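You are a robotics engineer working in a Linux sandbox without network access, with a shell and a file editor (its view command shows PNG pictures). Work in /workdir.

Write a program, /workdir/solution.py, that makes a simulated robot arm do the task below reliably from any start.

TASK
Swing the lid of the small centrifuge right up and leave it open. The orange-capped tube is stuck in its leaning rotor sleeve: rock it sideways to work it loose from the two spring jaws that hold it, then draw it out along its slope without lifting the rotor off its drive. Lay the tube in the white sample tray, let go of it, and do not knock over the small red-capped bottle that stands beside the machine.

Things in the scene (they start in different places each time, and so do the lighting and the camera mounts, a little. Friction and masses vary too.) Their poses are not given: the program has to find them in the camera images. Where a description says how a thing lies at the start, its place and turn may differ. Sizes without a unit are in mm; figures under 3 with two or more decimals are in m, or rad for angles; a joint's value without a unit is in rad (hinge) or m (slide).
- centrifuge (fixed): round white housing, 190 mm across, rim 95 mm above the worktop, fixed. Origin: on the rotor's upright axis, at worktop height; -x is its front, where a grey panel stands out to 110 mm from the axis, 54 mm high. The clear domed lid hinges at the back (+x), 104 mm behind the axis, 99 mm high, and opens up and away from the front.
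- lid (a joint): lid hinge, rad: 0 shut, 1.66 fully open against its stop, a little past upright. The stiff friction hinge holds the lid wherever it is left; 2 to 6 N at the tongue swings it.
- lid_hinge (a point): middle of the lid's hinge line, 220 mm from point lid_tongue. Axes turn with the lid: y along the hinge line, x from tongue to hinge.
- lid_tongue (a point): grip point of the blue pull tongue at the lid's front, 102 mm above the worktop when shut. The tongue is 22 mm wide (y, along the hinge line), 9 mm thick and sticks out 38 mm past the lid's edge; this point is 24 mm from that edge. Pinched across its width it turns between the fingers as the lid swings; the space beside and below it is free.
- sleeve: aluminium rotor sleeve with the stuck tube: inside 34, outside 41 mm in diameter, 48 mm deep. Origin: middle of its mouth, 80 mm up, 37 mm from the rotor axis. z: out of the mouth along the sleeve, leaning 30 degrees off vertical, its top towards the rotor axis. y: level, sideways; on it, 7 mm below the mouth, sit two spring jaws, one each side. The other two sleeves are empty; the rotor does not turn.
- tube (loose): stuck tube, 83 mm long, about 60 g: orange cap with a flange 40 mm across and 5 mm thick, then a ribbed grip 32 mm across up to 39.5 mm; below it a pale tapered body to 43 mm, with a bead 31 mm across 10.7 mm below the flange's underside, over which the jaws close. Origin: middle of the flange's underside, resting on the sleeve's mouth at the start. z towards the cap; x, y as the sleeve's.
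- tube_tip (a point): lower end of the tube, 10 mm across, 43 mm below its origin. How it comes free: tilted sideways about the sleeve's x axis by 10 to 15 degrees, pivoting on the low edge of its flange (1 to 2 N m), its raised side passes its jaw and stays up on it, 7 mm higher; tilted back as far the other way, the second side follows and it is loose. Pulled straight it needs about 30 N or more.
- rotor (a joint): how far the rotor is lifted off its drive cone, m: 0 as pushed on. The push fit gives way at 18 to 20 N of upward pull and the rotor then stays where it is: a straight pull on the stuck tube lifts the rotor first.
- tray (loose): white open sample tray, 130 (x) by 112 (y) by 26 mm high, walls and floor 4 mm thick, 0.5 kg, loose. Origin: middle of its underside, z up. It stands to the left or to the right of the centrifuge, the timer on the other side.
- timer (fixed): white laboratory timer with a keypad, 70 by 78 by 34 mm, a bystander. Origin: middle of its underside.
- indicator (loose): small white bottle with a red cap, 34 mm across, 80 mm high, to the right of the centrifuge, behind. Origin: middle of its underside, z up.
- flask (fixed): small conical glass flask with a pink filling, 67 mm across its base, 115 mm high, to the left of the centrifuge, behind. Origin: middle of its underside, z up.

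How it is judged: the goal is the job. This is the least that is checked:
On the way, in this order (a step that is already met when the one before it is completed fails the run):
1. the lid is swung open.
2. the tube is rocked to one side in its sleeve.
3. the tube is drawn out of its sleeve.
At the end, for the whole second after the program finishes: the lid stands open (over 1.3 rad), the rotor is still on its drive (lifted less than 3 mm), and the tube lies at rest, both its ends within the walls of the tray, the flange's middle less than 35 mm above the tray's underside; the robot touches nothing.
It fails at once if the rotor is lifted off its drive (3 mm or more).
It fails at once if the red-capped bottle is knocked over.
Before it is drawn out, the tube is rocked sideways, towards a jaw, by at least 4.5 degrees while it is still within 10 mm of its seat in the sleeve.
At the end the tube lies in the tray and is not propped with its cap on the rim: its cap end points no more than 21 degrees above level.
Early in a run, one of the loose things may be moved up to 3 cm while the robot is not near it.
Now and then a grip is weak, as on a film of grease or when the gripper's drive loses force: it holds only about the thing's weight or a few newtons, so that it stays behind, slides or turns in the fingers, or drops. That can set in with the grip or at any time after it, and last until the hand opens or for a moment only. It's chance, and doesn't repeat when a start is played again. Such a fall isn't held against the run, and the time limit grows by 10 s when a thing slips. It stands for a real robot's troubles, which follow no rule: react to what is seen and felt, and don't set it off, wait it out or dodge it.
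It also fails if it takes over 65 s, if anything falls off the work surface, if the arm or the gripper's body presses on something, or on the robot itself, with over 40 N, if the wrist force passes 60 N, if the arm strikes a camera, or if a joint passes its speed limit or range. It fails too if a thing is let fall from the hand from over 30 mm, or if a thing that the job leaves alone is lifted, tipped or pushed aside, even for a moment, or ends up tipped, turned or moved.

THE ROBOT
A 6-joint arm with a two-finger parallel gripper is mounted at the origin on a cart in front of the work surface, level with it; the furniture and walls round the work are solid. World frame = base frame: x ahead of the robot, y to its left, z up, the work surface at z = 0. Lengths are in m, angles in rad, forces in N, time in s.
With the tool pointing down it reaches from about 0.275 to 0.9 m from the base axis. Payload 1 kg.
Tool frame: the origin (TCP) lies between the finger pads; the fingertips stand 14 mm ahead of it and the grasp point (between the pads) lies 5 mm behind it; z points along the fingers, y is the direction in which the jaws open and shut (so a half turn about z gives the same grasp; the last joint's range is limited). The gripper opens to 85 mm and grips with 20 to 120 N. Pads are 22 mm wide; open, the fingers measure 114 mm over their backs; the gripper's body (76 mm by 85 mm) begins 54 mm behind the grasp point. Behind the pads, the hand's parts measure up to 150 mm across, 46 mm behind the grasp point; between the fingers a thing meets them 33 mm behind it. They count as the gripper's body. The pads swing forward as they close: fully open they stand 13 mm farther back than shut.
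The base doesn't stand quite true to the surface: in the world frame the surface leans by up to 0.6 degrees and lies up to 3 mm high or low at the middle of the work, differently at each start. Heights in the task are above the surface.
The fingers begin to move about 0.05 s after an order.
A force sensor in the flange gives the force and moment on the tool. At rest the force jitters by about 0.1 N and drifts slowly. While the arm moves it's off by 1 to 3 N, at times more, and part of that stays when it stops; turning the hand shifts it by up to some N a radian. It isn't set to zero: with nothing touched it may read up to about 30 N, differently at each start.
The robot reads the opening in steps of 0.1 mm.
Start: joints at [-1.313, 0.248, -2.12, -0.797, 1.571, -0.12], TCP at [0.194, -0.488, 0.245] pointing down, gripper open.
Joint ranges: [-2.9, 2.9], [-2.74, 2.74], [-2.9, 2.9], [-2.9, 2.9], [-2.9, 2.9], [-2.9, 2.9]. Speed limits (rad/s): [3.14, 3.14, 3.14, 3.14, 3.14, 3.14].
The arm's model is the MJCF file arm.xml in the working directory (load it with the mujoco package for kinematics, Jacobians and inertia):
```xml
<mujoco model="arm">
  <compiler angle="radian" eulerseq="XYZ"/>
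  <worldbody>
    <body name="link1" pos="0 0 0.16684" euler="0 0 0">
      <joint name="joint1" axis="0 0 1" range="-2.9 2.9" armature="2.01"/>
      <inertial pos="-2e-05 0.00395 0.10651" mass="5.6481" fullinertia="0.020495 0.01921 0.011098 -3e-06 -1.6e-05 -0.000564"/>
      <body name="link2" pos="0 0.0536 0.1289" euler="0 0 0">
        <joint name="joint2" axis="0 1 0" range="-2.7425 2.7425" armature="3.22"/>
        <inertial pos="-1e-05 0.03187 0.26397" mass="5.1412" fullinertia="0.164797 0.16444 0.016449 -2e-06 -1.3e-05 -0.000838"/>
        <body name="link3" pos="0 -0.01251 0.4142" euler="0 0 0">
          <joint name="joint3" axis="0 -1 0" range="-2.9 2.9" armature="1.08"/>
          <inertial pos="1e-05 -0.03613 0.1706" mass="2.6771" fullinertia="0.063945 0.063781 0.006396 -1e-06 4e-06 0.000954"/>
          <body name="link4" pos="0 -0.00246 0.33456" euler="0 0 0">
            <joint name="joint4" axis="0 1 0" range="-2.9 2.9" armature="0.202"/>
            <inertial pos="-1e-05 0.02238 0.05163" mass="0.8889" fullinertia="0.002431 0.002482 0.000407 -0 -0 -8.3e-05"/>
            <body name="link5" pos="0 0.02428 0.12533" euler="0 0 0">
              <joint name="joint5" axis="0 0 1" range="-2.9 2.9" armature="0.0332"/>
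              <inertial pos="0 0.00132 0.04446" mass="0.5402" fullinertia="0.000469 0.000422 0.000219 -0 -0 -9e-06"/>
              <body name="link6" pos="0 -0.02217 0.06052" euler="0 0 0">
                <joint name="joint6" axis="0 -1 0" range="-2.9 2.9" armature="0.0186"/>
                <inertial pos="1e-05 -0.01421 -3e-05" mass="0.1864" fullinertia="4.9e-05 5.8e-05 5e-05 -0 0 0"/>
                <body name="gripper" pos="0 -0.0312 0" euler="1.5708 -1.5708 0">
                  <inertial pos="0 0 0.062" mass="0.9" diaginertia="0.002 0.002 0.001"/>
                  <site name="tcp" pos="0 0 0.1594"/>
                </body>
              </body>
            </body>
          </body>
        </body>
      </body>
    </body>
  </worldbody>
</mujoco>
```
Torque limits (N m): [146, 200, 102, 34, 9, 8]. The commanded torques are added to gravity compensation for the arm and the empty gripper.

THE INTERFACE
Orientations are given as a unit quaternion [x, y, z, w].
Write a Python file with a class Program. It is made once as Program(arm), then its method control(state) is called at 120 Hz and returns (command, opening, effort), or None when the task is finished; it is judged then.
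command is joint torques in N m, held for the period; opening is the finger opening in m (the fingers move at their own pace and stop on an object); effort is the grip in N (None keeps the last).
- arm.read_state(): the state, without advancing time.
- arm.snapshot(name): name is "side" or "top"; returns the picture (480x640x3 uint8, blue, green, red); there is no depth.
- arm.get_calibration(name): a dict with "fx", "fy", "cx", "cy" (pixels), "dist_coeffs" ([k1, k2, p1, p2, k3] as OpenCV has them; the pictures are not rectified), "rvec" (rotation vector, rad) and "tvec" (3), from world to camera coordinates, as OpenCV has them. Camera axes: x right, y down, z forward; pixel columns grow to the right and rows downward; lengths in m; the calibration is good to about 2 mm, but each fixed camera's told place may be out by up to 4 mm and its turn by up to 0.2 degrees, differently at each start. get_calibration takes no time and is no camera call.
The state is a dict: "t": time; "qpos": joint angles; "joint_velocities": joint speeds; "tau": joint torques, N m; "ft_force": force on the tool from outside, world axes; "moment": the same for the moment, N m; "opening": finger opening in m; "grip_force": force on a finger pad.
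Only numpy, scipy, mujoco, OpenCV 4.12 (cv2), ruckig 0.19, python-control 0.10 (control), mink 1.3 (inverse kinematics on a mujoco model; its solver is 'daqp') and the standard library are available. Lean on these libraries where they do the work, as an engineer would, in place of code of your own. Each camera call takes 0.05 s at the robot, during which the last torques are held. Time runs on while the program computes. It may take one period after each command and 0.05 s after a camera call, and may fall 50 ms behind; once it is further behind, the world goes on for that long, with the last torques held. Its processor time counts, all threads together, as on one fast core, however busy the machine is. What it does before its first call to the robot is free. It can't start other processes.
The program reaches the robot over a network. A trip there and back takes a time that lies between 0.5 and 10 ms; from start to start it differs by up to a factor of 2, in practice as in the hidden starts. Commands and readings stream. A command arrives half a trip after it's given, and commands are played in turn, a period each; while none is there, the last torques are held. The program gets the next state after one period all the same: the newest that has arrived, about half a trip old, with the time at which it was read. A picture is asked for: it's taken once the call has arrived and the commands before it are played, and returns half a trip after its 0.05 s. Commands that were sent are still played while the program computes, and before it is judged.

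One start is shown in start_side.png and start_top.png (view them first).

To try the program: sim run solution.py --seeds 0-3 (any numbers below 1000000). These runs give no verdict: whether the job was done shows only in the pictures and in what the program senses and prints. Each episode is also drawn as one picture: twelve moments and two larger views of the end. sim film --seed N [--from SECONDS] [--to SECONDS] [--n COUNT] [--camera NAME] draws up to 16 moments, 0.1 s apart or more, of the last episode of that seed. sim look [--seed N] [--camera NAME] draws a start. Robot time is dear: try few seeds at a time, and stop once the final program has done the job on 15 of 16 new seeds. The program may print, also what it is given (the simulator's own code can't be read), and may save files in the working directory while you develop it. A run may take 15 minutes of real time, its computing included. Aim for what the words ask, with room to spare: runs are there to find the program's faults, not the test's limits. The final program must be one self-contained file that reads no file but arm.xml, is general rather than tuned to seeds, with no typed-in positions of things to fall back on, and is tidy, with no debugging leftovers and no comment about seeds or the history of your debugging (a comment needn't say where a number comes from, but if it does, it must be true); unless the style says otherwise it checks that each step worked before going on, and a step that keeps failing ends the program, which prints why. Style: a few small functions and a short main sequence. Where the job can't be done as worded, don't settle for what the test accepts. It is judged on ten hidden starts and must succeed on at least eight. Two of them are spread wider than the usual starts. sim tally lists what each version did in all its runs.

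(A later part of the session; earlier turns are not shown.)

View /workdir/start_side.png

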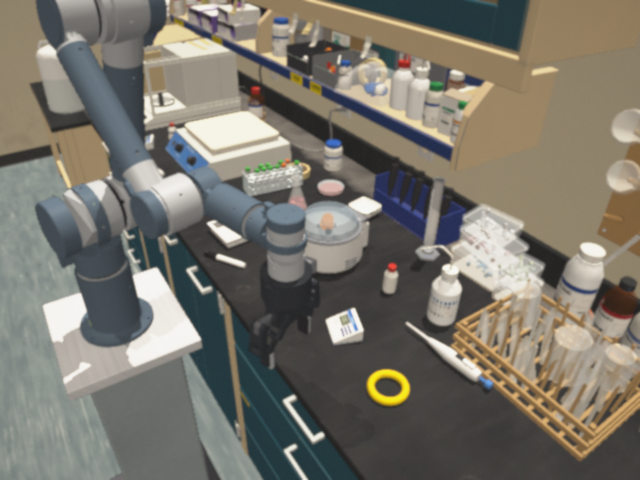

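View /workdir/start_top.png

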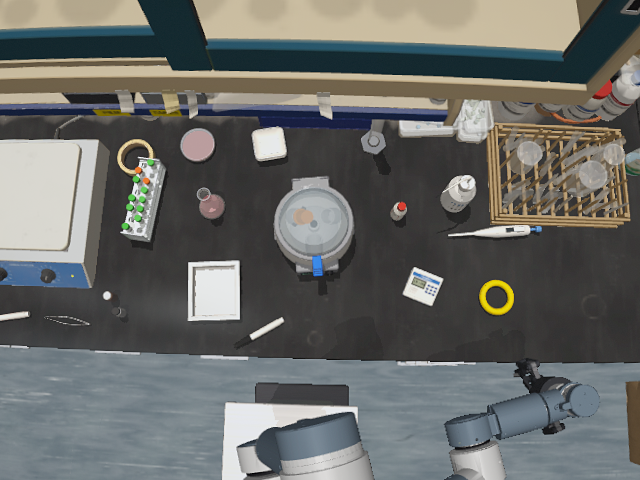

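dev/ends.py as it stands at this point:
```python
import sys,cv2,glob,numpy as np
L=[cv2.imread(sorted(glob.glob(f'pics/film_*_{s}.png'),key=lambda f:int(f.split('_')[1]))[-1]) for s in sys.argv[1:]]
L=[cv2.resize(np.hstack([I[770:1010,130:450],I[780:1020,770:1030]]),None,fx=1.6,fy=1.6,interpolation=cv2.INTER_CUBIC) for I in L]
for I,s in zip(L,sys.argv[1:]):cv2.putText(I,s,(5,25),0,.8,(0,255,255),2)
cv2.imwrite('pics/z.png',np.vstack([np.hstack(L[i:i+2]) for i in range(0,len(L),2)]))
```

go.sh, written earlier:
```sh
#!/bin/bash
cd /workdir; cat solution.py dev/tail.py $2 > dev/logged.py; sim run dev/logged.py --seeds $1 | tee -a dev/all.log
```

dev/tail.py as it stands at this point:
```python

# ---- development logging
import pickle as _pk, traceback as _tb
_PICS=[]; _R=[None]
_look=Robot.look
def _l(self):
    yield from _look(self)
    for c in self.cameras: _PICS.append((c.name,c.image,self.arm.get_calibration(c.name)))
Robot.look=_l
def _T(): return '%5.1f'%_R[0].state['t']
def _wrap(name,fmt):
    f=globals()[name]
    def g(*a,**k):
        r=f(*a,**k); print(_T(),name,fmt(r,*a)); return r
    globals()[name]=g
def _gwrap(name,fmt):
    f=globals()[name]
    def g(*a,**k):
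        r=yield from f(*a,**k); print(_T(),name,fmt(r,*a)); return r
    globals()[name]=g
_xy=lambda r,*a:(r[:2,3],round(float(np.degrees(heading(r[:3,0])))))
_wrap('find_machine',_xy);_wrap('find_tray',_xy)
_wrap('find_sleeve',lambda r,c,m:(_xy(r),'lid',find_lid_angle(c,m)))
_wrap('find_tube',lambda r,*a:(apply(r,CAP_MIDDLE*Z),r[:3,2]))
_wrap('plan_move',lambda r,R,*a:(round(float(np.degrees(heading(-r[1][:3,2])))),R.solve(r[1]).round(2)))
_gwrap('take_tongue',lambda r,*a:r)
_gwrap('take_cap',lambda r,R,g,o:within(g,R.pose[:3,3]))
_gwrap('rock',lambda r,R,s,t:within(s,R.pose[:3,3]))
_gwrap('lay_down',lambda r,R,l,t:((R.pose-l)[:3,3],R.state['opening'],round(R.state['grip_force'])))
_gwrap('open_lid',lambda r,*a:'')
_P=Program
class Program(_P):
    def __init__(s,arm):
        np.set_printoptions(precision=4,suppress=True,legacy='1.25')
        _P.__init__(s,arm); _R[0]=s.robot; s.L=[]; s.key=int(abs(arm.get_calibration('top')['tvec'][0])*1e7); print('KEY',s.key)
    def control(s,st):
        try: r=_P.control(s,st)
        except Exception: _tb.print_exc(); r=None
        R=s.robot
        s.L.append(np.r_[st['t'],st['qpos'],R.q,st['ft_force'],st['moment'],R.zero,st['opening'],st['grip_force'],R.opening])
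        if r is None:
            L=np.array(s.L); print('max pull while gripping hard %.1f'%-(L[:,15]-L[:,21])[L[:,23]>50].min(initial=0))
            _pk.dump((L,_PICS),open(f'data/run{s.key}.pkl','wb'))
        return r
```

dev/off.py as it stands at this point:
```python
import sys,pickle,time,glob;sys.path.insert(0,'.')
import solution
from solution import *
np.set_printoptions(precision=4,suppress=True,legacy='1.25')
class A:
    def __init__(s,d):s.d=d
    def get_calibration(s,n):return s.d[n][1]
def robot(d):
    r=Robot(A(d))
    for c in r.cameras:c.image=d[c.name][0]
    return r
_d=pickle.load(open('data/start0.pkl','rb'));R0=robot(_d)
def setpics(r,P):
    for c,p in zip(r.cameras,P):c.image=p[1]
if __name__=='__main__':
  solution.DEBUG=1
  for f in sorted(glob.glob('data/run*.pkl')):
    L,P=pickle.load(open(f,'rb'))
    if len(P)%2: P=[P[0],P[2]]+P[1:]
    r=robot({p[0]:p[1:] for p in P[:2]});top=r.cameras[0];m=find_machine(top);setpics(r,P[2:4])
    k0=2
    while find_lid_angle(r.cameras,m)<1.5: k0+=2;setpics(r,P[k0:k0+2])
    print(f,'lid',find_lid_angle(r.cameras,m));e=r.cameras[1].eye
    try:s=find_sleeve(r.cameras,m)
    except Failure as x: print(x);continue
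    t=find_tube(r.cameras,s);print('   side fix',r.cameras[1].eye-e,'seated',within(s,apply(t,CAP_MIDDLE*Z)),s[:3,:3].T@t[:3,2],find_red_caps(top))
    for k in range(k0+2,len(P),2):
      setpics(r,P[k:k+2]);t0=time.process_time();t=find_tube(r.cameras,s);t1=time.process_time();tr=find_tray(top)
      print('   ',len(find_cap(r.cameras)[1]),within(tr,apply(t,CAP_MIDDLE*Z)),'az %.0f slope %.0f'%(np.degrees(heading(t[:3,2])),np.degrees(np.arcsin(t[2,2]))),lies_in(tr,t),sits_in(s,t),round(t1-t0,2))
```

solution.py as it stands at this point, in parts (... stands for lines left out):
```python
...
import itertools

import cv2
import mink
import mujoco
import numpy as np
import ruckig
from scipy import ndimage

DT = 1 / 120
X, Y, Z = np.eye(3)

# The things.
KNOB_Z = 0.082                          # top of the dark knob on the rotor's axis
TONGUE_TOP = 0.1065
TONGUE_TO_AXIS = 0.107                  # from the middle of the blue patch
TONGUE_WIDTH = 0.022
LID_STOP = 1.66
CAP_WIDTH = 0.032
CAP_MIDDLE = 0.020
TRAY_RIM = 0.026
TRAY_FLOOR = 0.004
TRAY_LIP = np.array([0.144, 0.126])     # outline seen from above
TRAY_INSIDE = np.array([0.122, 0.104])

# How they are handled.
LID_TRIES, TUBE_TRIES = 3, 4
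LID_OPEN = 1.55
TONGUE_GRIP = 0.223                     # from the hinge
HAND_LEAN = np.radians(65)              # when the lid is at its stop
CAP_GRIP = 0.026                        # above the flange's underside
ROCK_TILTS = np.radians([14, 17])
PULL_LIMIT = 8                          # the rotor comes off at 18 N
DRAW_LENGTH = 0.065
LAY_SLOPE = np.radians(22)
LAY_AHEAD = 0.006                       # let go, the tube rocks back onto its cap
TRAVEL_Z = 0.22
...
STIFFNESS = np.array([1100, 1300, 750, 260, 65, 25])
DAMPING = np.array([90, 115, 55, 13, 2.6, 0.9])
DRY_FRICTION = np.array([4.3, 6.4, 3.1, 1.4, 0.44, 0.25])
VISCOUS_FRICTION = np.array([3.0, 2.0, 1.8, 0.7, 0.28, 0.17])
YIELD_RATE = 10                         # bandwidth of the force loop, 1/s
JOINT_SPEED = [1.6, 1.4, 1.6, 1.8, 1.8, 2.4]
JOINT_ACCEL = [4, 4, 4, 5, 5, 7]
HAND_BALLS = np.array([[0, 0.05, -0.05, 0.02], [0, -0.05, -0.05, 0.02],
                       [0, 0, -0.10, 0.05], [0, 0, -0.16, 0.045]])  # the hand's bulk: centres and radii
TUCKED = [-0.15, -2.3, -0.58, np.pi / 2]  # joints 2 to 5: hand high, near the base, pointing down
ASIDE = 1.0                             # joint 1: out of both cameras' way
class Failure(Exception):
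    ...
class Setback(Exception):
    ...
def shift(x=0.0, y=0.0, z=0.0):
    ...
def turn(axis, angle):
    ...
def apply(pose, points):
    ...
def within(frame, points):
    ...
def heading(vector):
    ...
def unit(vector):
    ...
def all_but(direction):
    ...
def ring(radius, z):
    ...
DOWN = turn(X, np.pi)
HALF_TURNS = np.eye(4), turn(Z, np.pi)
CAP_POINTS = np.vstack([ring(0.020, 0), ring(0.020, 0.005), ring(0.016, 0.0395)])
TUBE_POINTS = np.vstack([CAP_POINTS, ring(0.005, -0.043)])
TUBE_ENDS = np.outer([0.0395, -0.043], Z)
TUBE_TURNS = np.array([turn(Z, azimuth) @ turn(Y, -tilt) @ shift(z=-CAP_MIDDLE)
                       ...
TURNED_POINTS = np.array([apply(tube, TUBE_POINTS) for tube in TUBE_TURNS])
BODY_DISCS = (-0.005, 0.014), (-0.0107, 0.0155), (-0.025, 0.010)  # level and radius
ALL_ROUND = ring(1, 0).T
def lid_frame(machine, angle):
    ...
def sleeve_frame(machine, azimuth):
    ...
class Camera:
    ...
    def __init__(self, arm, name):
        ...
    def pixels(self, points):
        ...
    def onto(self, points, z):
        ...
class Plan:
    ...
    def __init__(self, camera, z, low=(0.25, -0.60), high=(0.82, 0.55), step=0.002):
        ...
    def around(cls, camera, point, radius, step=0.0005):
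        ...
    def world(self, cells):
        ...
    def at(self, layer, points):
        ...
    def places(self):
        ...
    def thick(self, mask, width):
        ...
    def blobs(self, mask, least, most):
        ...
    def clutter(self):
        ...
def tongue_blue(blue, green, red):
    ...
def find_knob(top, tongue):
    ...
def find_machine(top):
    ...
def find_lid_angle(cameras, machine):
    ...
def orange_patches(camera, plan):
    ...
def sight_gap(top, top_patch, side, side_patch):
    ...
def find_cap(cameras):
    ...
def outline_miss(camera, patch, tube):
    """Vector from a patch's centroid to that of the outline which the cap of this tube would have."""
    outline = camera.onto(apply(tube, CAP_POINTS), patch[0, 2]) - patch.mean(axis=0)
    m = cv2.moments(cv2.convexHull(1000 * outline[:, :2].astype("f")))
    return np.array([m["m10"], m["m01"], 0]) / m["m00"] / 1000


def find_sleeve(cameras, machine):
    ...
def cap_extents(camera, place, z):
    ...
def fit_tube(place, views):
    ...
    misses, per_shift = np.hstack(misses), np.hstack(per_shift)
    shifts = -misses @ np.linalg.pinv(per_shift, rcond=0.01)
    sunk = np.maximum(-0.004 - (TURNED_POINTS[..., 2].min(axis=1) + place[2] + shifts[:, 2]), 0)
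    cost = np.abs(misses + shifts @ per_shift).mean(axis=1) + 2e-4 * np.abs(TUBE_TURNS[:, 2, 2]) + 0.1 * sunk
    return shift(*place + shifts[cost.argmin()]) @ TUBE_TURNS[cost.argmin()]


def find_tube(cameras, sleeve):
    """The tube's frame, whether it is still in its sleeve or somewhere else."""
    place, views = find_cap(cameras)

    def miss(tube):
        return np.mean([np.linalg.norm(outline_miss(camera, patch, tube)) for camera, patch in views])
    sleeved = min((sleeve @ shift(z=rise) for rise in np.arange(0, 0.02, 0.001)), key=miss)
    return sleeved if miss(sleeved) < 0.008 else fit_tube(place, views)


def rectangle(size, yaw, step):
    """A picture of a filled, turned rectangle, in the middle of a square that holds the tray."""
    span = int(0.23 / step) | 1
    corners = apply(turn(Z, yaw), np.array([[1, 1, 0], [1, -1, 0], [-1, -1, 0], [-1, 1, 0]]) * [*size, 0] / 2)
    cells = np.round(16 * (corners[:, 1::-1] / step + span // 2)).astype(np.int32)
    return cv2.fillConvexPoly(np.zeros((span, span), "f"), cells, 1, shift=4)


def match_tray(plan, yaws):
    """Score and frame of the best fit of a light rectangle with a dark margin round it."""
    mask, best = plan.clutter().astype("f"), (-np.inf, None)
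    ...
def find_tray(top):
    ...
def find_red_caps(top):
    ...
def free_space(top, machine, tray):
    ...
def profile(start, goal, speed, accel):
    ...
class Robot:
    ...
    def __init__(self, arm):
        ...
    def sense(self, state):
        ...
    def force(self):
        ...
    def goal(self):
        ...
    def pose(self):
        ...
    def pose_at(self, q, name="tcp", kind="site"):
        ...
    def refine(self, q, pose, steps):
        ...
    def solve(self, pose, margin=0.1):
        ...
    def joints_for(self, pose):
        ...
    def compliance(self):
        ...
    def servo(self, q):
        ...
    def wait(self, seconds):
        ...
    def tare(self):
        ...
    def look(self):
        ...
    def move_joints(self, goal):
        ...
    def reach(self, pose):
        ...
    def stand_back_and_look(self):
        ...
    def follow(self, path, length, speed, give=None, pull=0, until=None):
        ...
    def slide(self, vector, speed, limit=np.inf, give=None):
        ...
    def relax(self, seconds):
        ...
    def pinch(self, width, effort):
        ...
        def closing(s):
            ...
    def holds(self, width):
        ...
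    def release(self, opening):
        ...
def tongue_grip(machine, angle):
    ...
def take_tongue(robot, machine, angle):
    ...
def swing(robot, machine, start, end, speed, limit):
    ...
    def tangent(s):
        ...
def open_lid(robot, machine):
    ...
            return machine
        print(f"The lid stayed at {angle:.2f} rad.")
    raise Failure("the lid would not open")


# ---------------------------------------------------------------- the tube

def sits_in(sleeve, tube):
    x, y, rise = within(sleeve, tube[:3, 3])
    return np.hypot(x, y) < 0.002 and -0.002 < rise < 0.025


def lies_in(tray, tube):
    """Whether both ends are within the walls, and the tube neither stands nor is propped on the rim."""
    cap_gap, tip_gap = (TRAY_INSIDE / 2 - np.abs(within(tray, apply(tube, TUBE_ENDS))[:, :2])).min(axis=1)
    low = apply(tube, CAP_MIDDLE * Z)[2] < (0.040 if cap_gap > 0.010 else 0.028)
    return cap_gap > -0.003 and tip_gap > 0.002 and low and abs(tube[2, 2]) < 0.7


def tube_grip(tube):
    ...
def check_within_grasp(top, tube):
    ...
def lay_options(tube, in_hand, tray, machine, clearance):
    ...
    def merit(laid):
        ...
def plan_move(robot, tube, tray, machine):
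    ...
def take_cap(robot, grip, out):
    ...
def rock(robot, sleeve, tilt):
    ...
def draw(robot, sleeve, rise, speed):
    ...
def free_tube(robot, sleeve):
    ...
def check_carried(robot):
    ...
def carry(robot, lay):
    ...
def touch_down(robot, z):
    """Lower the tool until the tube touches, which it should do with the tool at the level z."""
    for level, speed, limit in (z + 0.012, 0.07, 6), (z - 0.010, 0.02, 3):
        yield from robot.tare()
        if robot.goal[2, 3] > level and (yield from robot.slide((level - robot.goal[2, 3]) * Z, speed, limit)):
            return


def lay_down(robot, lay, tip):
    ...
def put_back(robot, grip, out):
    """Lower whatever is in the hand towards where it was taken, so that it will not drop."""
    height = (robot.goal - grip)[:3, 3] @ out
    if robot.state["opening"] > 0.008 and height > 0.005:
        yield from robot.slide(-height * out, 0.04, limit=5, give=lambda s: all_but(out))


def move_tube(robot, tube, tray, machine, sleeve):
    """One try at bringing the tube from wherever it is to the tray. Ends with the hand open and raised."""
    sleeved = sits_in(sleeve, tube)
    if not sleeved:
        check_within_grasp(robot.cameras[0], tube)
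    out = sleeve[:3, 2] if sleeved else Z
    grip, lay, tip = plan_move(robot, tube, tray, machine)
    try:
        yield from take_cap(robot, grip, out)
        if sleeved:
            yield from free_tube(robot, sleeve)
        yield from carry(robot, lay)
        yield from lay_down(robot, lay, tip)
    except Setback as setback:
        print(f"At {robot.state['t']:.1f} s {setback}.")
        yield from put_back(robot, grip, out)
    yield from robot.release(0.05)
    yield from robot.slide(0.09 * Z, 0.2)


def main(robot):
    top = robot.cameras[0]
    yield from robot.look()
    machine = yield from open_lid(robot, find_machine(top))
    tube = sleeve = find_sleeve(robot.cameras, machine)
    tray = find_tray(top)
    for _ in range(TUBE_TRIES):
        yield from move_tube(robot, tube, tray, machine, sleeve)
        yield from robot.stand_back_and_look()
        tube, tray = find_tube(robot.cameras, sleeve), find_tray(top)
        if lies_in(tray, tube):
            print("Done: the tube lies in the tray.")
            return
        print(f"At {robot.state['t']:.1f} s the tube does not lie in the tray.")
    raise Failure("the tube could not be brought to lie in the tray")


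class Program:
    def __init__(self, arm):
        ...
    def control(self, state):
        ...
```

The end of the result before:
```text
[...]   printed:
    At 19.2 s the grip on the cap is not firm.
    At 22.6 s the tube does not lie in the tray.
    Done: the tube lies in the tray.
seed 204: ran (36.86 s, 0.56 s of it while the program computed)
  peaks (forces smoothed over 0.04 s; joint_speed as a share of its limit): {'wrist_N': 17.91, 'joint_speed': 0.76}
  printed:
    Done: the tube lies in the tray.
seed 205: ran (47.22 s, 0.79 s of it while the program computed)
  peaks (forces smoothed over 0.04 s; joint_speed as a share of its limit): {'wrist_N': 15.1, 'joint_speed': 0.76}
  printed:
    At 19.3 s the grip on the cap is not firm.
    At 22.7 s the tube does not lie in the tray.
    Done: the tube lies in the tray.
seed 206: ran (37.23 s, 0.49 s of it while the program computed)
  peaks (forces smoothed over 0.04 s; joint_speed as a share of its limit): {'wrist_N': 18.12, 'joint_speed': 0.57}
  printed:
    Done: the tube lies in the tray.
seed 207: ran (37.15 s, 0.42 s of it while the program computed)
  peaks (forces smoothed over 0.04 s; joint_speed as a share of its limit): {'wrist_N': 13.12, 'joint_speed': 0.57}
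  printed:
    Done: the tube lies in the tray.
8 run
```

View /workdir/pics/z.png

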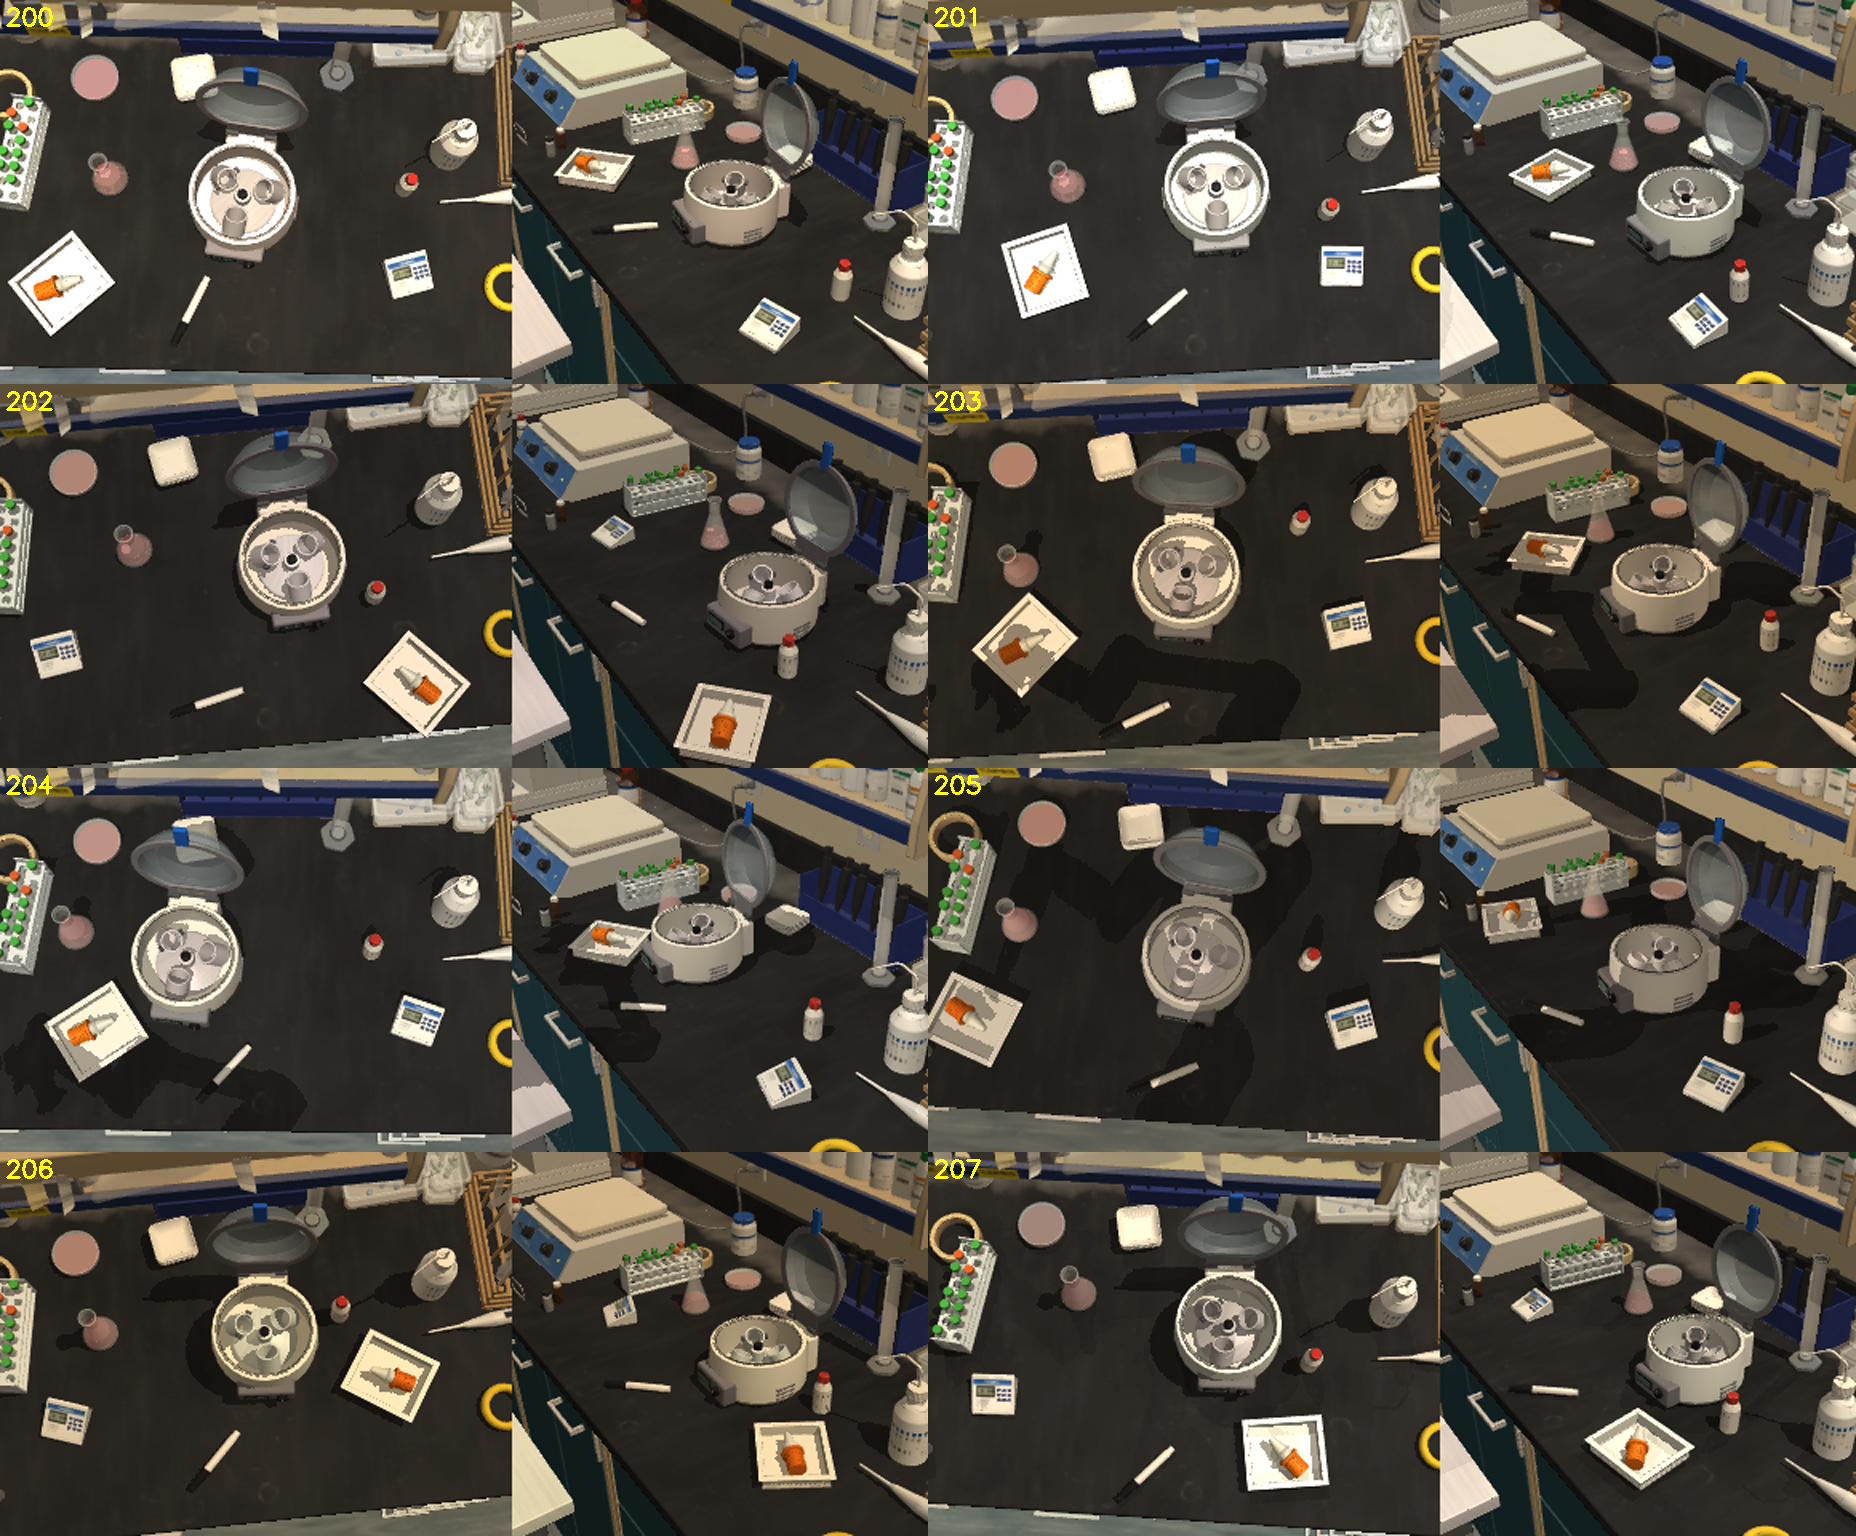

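```bash
cd /workdir; sim run solution.py --seeds 208-215 | grep -v drawn; python dev/ends.py 208 209 210 211 212 213 214 215; sim tally | tail -2
```

View /workdir/pics/z.png

```text
seed 208: ran (38.04 s, 0.5 s of it while the program computed)
  peaks (forces smoothed over 0.04 s; joint_speed as a share of its limit): {'wrist_N': 17.04, 'joint_speed': 0.58}
  printed:
    Done: the tube lies in the tray.
seed 209: ran (37.63 s, 0.58 s of it while the program computed)
  peaks (forces smoothed over 0.04 s; joint_speed as a share of its limit): {'wrist_N': 18.18, 'joint_speed': 0.76}
  printed:
    Done: the tube lies in the tray.
seed 210: ran (37.12 s, 0.62 s of it while the program computed)
  peaks (forces smoothed over 0.04 s; joint_speed as a share of its limit): {'wrist_N': 20.68, 'joint_speed': 0.76}
  printed:
    Done: the tube lies in the tray.
seed 211: ran (41.29 s, 0.76 s of it while the program computed)
  peaks (forces smoothed over 0.04 s; joint_speed as a share of its limit): {'wrist_N': 15.39, 'joint_speed': 0.57}
  printed:
    At 20.9 s the grip gave way in rocking.
    At 25.0 s the tube does not lie in the tray.
    Done: the tube lies in the tray.
seed 212: ran (37.58 s, 0.57 s of it while the program computed)
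  peaks (forces smoothed over 0.04 s; joint_speed as a share of its limit): {'wrist_N': 18.23, 'joint_speed': 0.57}
  printed:
    Done: the tube lies in the tray.
seed 213: ran (37.96 s, 0.56 s of it while the program computed)
  peaks (forces smoothed over 0.04 s; joint_speed as a share of its limit): {'wrist_N': 18.35, 'joint_speed': 0.62}
  printed:
    Done: the tube lies in the tray.
seed 214: ran (37.36 s, 0.51 s of it while the program computed)
  peaks (forces smoothed over 0.04 s; joint_speed as a share of its limit): {'wrist_N': 18.54, 'joint_speed': 0.58}
  printed:
    Done: the tube lies in the tray.
seed 215: ran (37.33 s, 0.57 s of it while the program computed)
  peaks (forces smoothed over 0.04 s; joint_speed as a share of its limit): {'wrist_N': 18.68, 'joint_speed': 0.57}
  printed:
    Done: the tube lies in the tray.
8 run
version 13, dev/logged.py: 1 runs, on seeds 105; peak wrist force 18 N, highest fall 0 mm
version 14, solution.py as it stands: 16 runs, on seeds 200-215; peak wrist force 21 N, highest fall 0 mm
```

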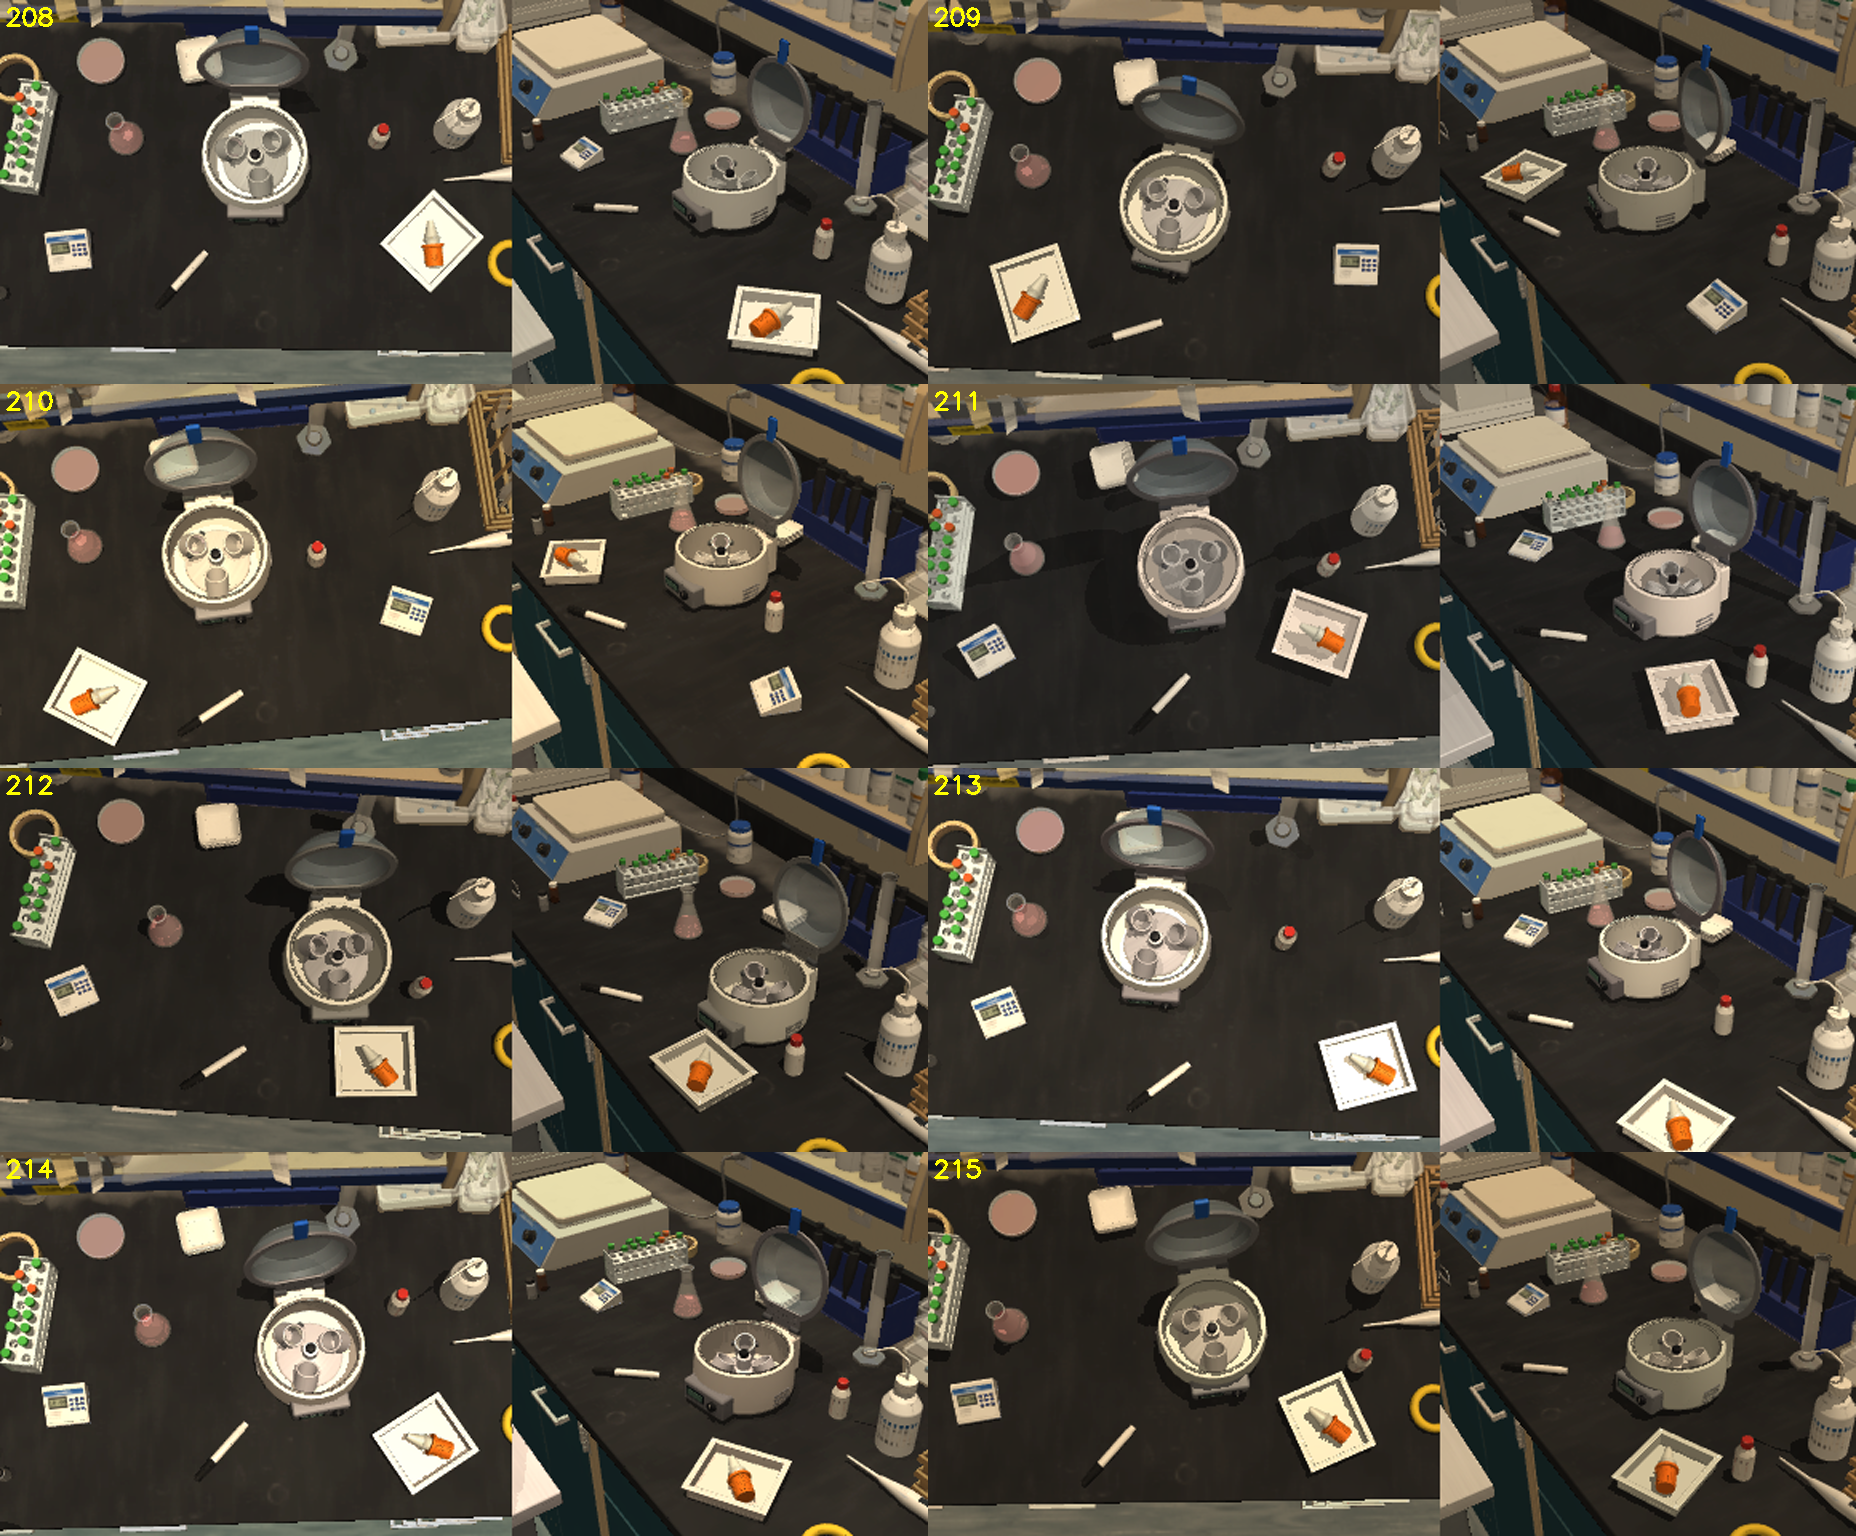

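```bash
cd /workdir; sim film --seed 211 --from 19 --to 34 --n 16; sim film --seed 211 --from 24.8 --to 25.0 --n 1 --camera top; sim film --seed 211 --from 24.8 --to 25.0 --n 1 --camera side; ls -t pics | head -3
```

```text
picture: /workdir/pics/part_2_211.png
picture: /workdir/pics/part_3_211.png
picture: /workdir/pics/part_4_211.png
part_4_211.png
part_3_211.png
part_2_211.png
```

View /workdir/pics/part_2_211.png

View /workdir/pics/part_3_211.png

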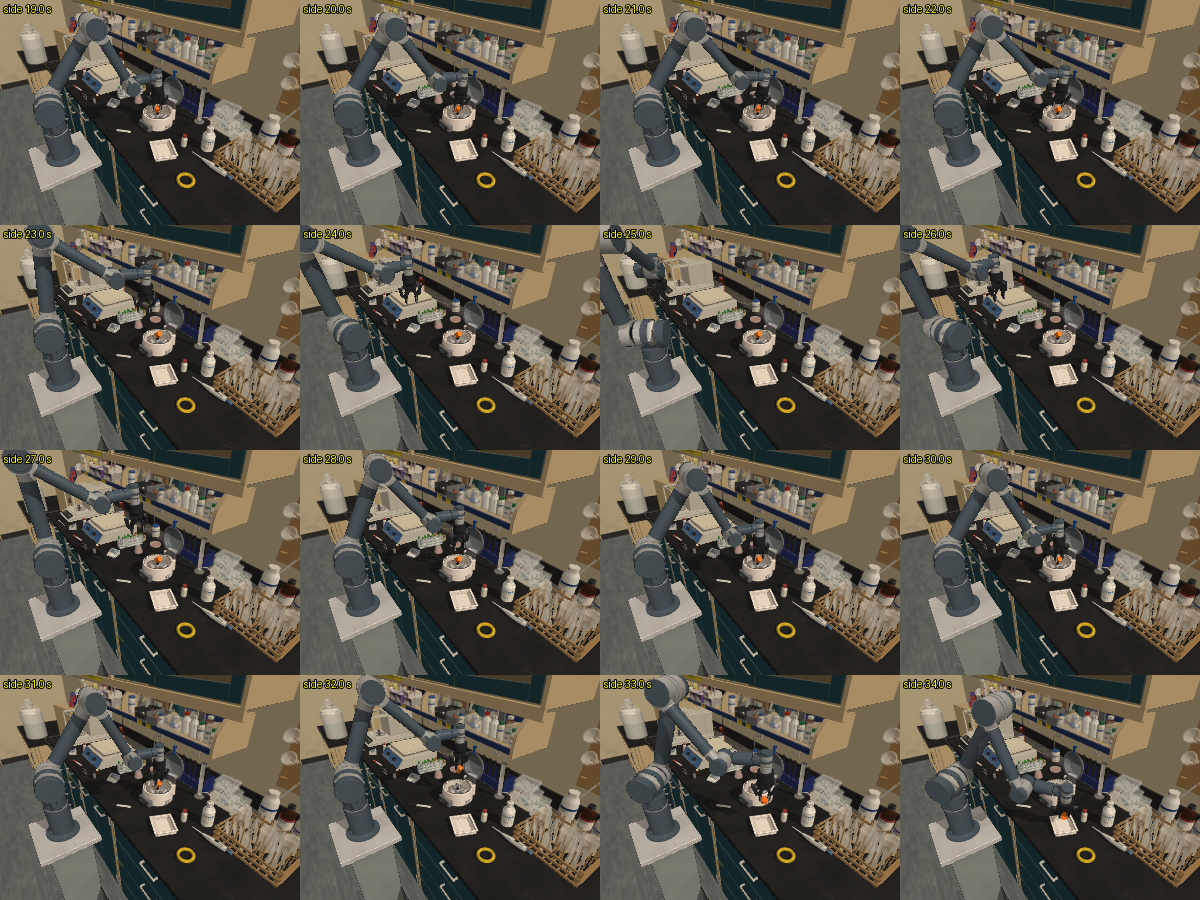

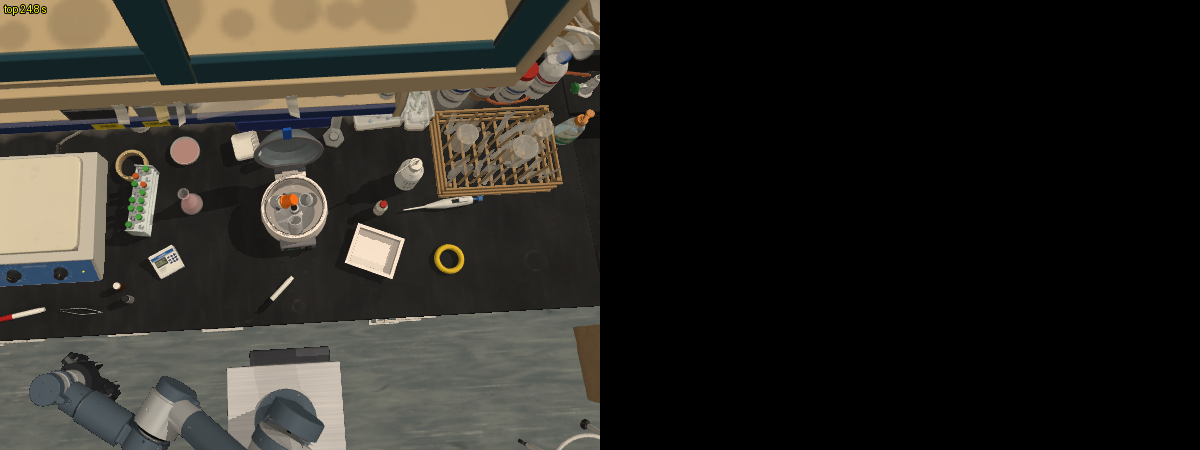

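```bash
cd /workdir; python - <<'E'
s=open('solution.py').read()
a=s.index("def find_tube");b=s.index("def rectangle")
s=s[:a]+'''def find_tube(cameras, sleeve):
    """The tube's frame, and whether it is still in its sleeve.

    There it may stand raised and askew. It is then given the sleeve's axes, which the grip will restore."""
    place, views = find_cap(cameras)

    def misses(offset):
        tube = sleeve @ shift(*offset / 1000)
        return np.r_[np.concatenate([1000 * outline_miss(*view, tube) for view in views]), 0.1 * offset]
    fit = optimize.least_squares(misses, [1, 1, 1], bounds=([-18, -18, 0], [18, 18, 22]), diff_step=0.05)
    if np.linalg.norm(fit.fun[:-3]) < 8:
        return sleeve @ shift(*fit.x / 1000), True
    return fit_tube(place, views), False


'''+s[b:]
s=s.replace("from scipy import ndimage","from scipy import ndimage, optimize").replace("[1, 1, 1], bounds=([-18, -18, 0], [18, 18, 22]), diff_step=0.05)","[0, 0, 5], bounds=([-18, -18, 0], [18, 18, 22]))")
s=s.replace('''    outline = camera.onto(apply(tube, CAP_POINTS), patch[0, 2]) - patch.mean(axis=0)
    m = cv2.moments(cv2.convexHull(1000 * outline[:, :2].astype("f")))
    return np.array([m["m10"], m["m01"], 0]) / m["m00"] / 1000
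''','''    outline = camera.onto(apply(tube, CAP_POINTS), patch[0, 2]) - patch.mean(axis=0)
    m = cv2.moments(cv2.convexHull(1000 * outline[:, :2].astype("f")))
    return np.array([m["m10"], m["m01"], 0]) / m["m00"] / 1000
''')
# linear in the offset, so a bounded linear fit does it
a=s.index("    def misses(offset):");b=s.index("    return fit_tube(place, views), False")
s=s[:a]+'''    def misses(offset):
        return np.concatenate([outline_miss(camera, patch, sleeve @ shift(*offset)) for camera, patch in views])
    seated = misses(np.zeros(3))
    per_offset = np.transpose([(misses(0.01 * axis) - seated) / 0.01 for axis in (X, Y, Z)])
    offset = optimize.lsq_linear(np.vstack([per_offset, 0.1 * np.eye(3)]), np.r_[-seated, 0, 0, 0], SLEEVE_PLAY).x
    if np.linalg.norm(misses(offset)) < 0.008:
        return sleeve @ shift(*offset), True
'''+s[b:]
s=s.replace("TRAY_RIM = ","SLEEVE_PLAY = [-0.018, -0.018, 0], [0.018, 0.018, 0.022]  # how far the cap may be from its seated place\nTRAY_RIM = ",1)
a=s.index("def sits_in");b=s.index("def lies_in")
s=s[:a]+s[b:]
s=s.replace('''def move_tube(robot, tube, tray, machine, sleeve):''','''def move_tube(robot, tube, sleeved, tray, machine, sleeve):''').replace("    sleeved = sits_in(sleeve, tube)\n","")
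s=s.replace('''            yield from free_tube(robot, sleeve)
''','''            yield from free_tube(robot, sleeve)
        elif (yield from robot.slide(0.02 * Z, 0.015, PULL_LIMIT)):
            raise Setback("the tube is wedged")
''')
s=s.replace('''    tube = sleeve = find_sleeve(robot.cameras, machine)
    tray = find_tray(top)
''','''    sleeve = find_sleeve(robot.cameras, machine)
    tube, sleeved, tray = sleeve, True, find_tray(top)
''').replace("move_tube(robot, tube, tray, machine, sleeve)\n","move_tube(robot, tube, sleeved, tray, machine, sleeve)\n")
s=s.replace("        tube, tray = find_tube(robot.cameras, sleeve), find_tray(top)\n","        tube, sleeved = find_tube(robot.cameras, sleeve)\n        tray = find_tray(top)\n")
s=s.replace("(z - 0.010, 0.02, 3)","(z - 0.015, 0.02, 3)")
open('solution.py','w').write(s)
t=open('dev/tail.py').read()
t=t.replace("_wrap('find_tube',lambda r,*a:(apply(r,CAP_MIDDLE*Z),r[:3,2]))","_wrap('find_tube',lambda r,c,s:(apply(r[0],CAP_MIDDLE*Z),r[0][:3,2],r[1],within(s,r[0][:3,3])))")
open('dev/tail.py','w').write(t)
o=open('dev/off.py').read()
o=o.replace("t=find_tube(r.cameras,s);print","t,_=find_tube(r.cameras,s);print").replace("t=find_tube(r.cameras,s);t1","t,sl=find_tube(r.cameras,s);t1").replace("sits_in(s,t)","sl")
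open('dev/off.py','w').write(o)
E
python dev/off.py | grep -v "lid" | cut -c1-100
cat > dev/inject3.py <<'E'

_P2=Program
class Program(_P2):
    def __init__(s,arm):
        _P2.__init__(s,arm); s.t0=None; s.when={753937:1.3,805446:4.2}.get(s.key,2.05)
    def control(s,st):
        r=_P2.control(s,st)
        if r is None: return r
        if st['grip_force']>80 and s.t0 is None: s.t0=st['t']; print('INJECT at',s.t0+s.when)
        return (r[0],0.05,r[2]) if s.t0 and 0<st['t']-s.t0-s.when<0.4 else r
E
for s in 211 12 15; do dev/go.sh $s dev/inject3.py | grep -v -E "find_tray|plan_move|tongue|machine"; done
```

```text
   side fix [0.0028 0.0119 0.    ] seated [-0.0005  0.0001  0.0216] [-0. -0.  1.] [array([ 0.5709, -
    2 [-0.0349  0.0051  0.0307] az -115 slope -16 False False 0.16
    2 [-0.0202 -0.0008  0.0261] az -105 slope -16 True False 0.08
   side fix [-0.0017 -0.0079  0.    ] seated [-0.0002 -0.0002  0.02  ] [0. 0. 1.] [array([ 0.5799, -
    2 [-0.1567  0.0025  0.0195] az -15 slope -6 False False 0.18
    2 [-0.0263  0.0034  0.027 ] az -100 slope 4 True False 0.08
   side fix [-0.0013  0.0076  0.    ] seated [-0.0005  0.0001  0.0212] [-0. -0.  1.] [array([ 0.6082
    2 [0.033  0.0144 0.0243] az -85 slope -6 False False 0.08
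    2 [-0.0249  0.0028  0.025 ] az -135 slope 4 True False 0.08
   side fix [-0.0044 -0.0016  0.    ] seated [-0.0007  0.      0.021 ] [0. 0. 1.] [array([ 0.6368, -
    2 [0.0304 0.0183 0.0264] az 170 slope 4 True False 0.08
   side fix [ 0.0027 -0.0021  0.    ] seated [-0.0004 -0.0003  0.0206] [0. 0. 1.] [array([ 0.5252, -
    2 [-0.0288 -0.0294  0.0203] az 80 slope 4 True False 0.07
   side fix [-0.0032 -0.0077  0.    ] seated [-0.0008 -0.0002  0.0211] [0. 0. 1.] [array([ 0.6545, -
    2 [0.0282 0.0179 0.0187] az 75 slope -16 True False 0.08
   side fix [ 0.004  -0.0043  0.    ] seated [-0.0001 -0.0001  0.0201] [ 0. -0.  1.] [array([ 0.6319
    2 [-0.0323 -0.0208  0.0201] az -60 slope -6 True False 0.08
   side fix [ 0.0002 -0.0088  0.    ] seated [-0.0006 -0.0003  0.0208] [-0.  0.  1.] [array([ 0.5819
    2 [-0.0293 -0.0207  0.0204] az -95 slope -16 True False 0.08
   side fix [0.0014 0.0059 0.    ] seated [-0.      0.0002  0.0204] [ 0. -0.  1.] [array([ 0.5911, -
    2 [-0.0343  0.0272  0.0199] az 145 slope -6 True False 0.08
   side fix [-0.0051  0.0095  0.    ] seated [-0.0005  0.0003  0.0211] [-0. -0.  1.] [array([ 0.639 
    2 [0.0265 0.0169 0.0228] az 95 slope -6 True False 0.08
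   side fix [-0.009  -0.0054  0.    ] seated [-0.0004  0.0001  0.0201] [0. 0. 1.] [array([ 0.562 , -
    2 [ 0.0204 -0.3748  0.0998] az -147 slope 60 False True 0.02
    2 [-0.0274  0.0209  0.0207] az 155 slope -6 True False 0.08
   side fix [0.0003 0.0017 0.    ] seated [-0.0001 -0.      0.0203] [ 0. -0.  1.] [array([ 0.5899, -
    2 [-0.0191  0.022   0.0203] az 140 slope -6 True False 0.11
   side fix [ 0.0013 -0.007   0.    ] seated [-0.0005  0.      0.0207] [-0. -0.  1.] [array([ 0.5081
    2 [ 0.009  -0.0041  0.023 ] az 140 slope -6 True False 0.08
   side fix [ 0.011  -0.0012  0.    ] seated [-0.0002 -0.0001  0.0205] [-0.  0.  1.] [array([ 0.6708
    2 [-0.0694 -0.2995  0.0976] az -105 slope 60 False True 0.02
    1 [-0.0942 -0.219   0.0215] az -5 slope -56 False False 0.05
   side fix [-0.0062 -0.0079  0.    ] seated [-0.0003 -0.0001  0.0201] [-0. -0.  1.] [array([ 0.6357
    2 [-0.0382  0.0123  0.0203] az -50 slope -6 True False 0.07
seed 211: ran (49.26 s, 1.07 s of it while the program computed)
  peaks (forces smoothed over 0.04 s; joint_speed as a share of its limit): {'wrist_N': 15.39, 'joint_speed': 0.57}
  printed:
    KEY 395264
     13.3 open_lid 
     13.3 find_sleeve ((array([ 0.5993, -0.0237]), 59), 'lid', 1.6600000000000001)
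    INJECT at 20.9583
     19.3 take_cap [-0.0004  0.0014 -0.0015]
    At 21.0 s the grip gave way in rocking.
     25.0 find_tube (array([ 0.5954, -0.0438,  0.101 ]), array([-0.2549, -0.4301,  0.866 ]), True, array([-0.0062, -0.0068,  0.0079]))
    At 25.0 s the tube does not lie in the tray.
     30.9 take_cap [-0.0016  0.0031 -0.0018]
     36.7 rock [-0.0075 -0.014   0.0445]
     43.5 lay_down (array([-0.0006,  0.0015, -0.0061]), 0.031623, 95)
     47.5 find_tube (array([ 0.4421, -0.2914,  0.022 ]), array([-0.1669, -0.9467, -0.2756]), False, array([-0.2796,  0.0055,  0.1008]))
    Done: the tube lies in the tray.
    max pull while gripping hard 5.4
seed 211 drawn, picture: /workdir/pics/film_66_211.png
1 run
seed 12: ran (47.53 s, 0.73 s of it while the program computed)
  peaks (forces smoothed over 0.04 s; joint_speed as a share of its limit): {'wrist_N': 16.85, 'joint_speed': 0.71}
  printed:
    KEY 753937
     13.3 open_lid 
     13.3 find_sleeve ((array([0.5701, 0.0698]), 37), 'lid', 1.6600000000000001)
    INJECT at 19.975
     19.1 take_cap [-0.0003  0.0003 -0.0009]
    At 20.0 s the grip gave way in rocking.
     23.4 find_tube (array([0.5599, 0.0541, 0.1001]), array([-0.4008, -0.2989,  0.866 ]), True, array([-0.0052, -0.0064,  0.0062]))
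    At 23.4 s the tube does not lie in the tray.
     29.1 take_cap [-0.0005  0.0007 -0.0016]
     34.8 rock [-0.0051 -0.0113  0.0398]
     42.0 lay_down (array([-0.0002,  0.001 , -0.0039]), 0.032385, 97)
     45.9 find_tube (array([ 0.4455, -0.2143,  0.0237]), array([-0.2574, -0.9606, -0.1045]), False, array([-0.2472, -0.1409,  0.0801]))
    Done: the tube lies in the tray.
    max pull while gripping hard 3.5
seed 12 drawn, picture: /workdir/pics/film_67_12.png
1 run
seed 15: ran (45.93 s, 0.63 s of it while the program computed)
  peaks (forces smoothed over 0.04 s; joint_speed as a share of its limit): {'wrist_N': 16.96, 'joint_speed': 0.76}
  printed:
    KEY 805446
     13.3 open_lid 
     13.3 find_sleeve ((array([0.5663, 0.0796]), 41), 'lid', 1.6600000000000001)
    INJECT at 22.7583
    At 18.9 s the grip on the cap is not firm.
     22.3 find_tube (array([0.5583, 0.0728, 0.0977]), array([-0.3788, -0.3264,  0.866 ]), True, array([-0.0002,  0.0001,  0.0006]))
    At 22.3 s the tube does not lie in the tray.
     27.9 take_cap [-0.0003  0.0019 -0.0013]
     33.7 rock [-0.0006 -0.0037  0.0388]
     41.3 lay_down (array([-0.0001, -0.0009, -0.0008]), 0.02921, 99)
     44.3 find_tube (array([0.4261, 0.2563, 0.0241]), array([-0.4973,  0.8613, -0.1045]), False, array([-0.0222,  0.2058, -0.0494]))
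    Done: the tube lies in the tray.
    max pull while gripping hard 3.5
seed 15 drawn, picture: /workdir/pics/film_68_15.png
1 run
```

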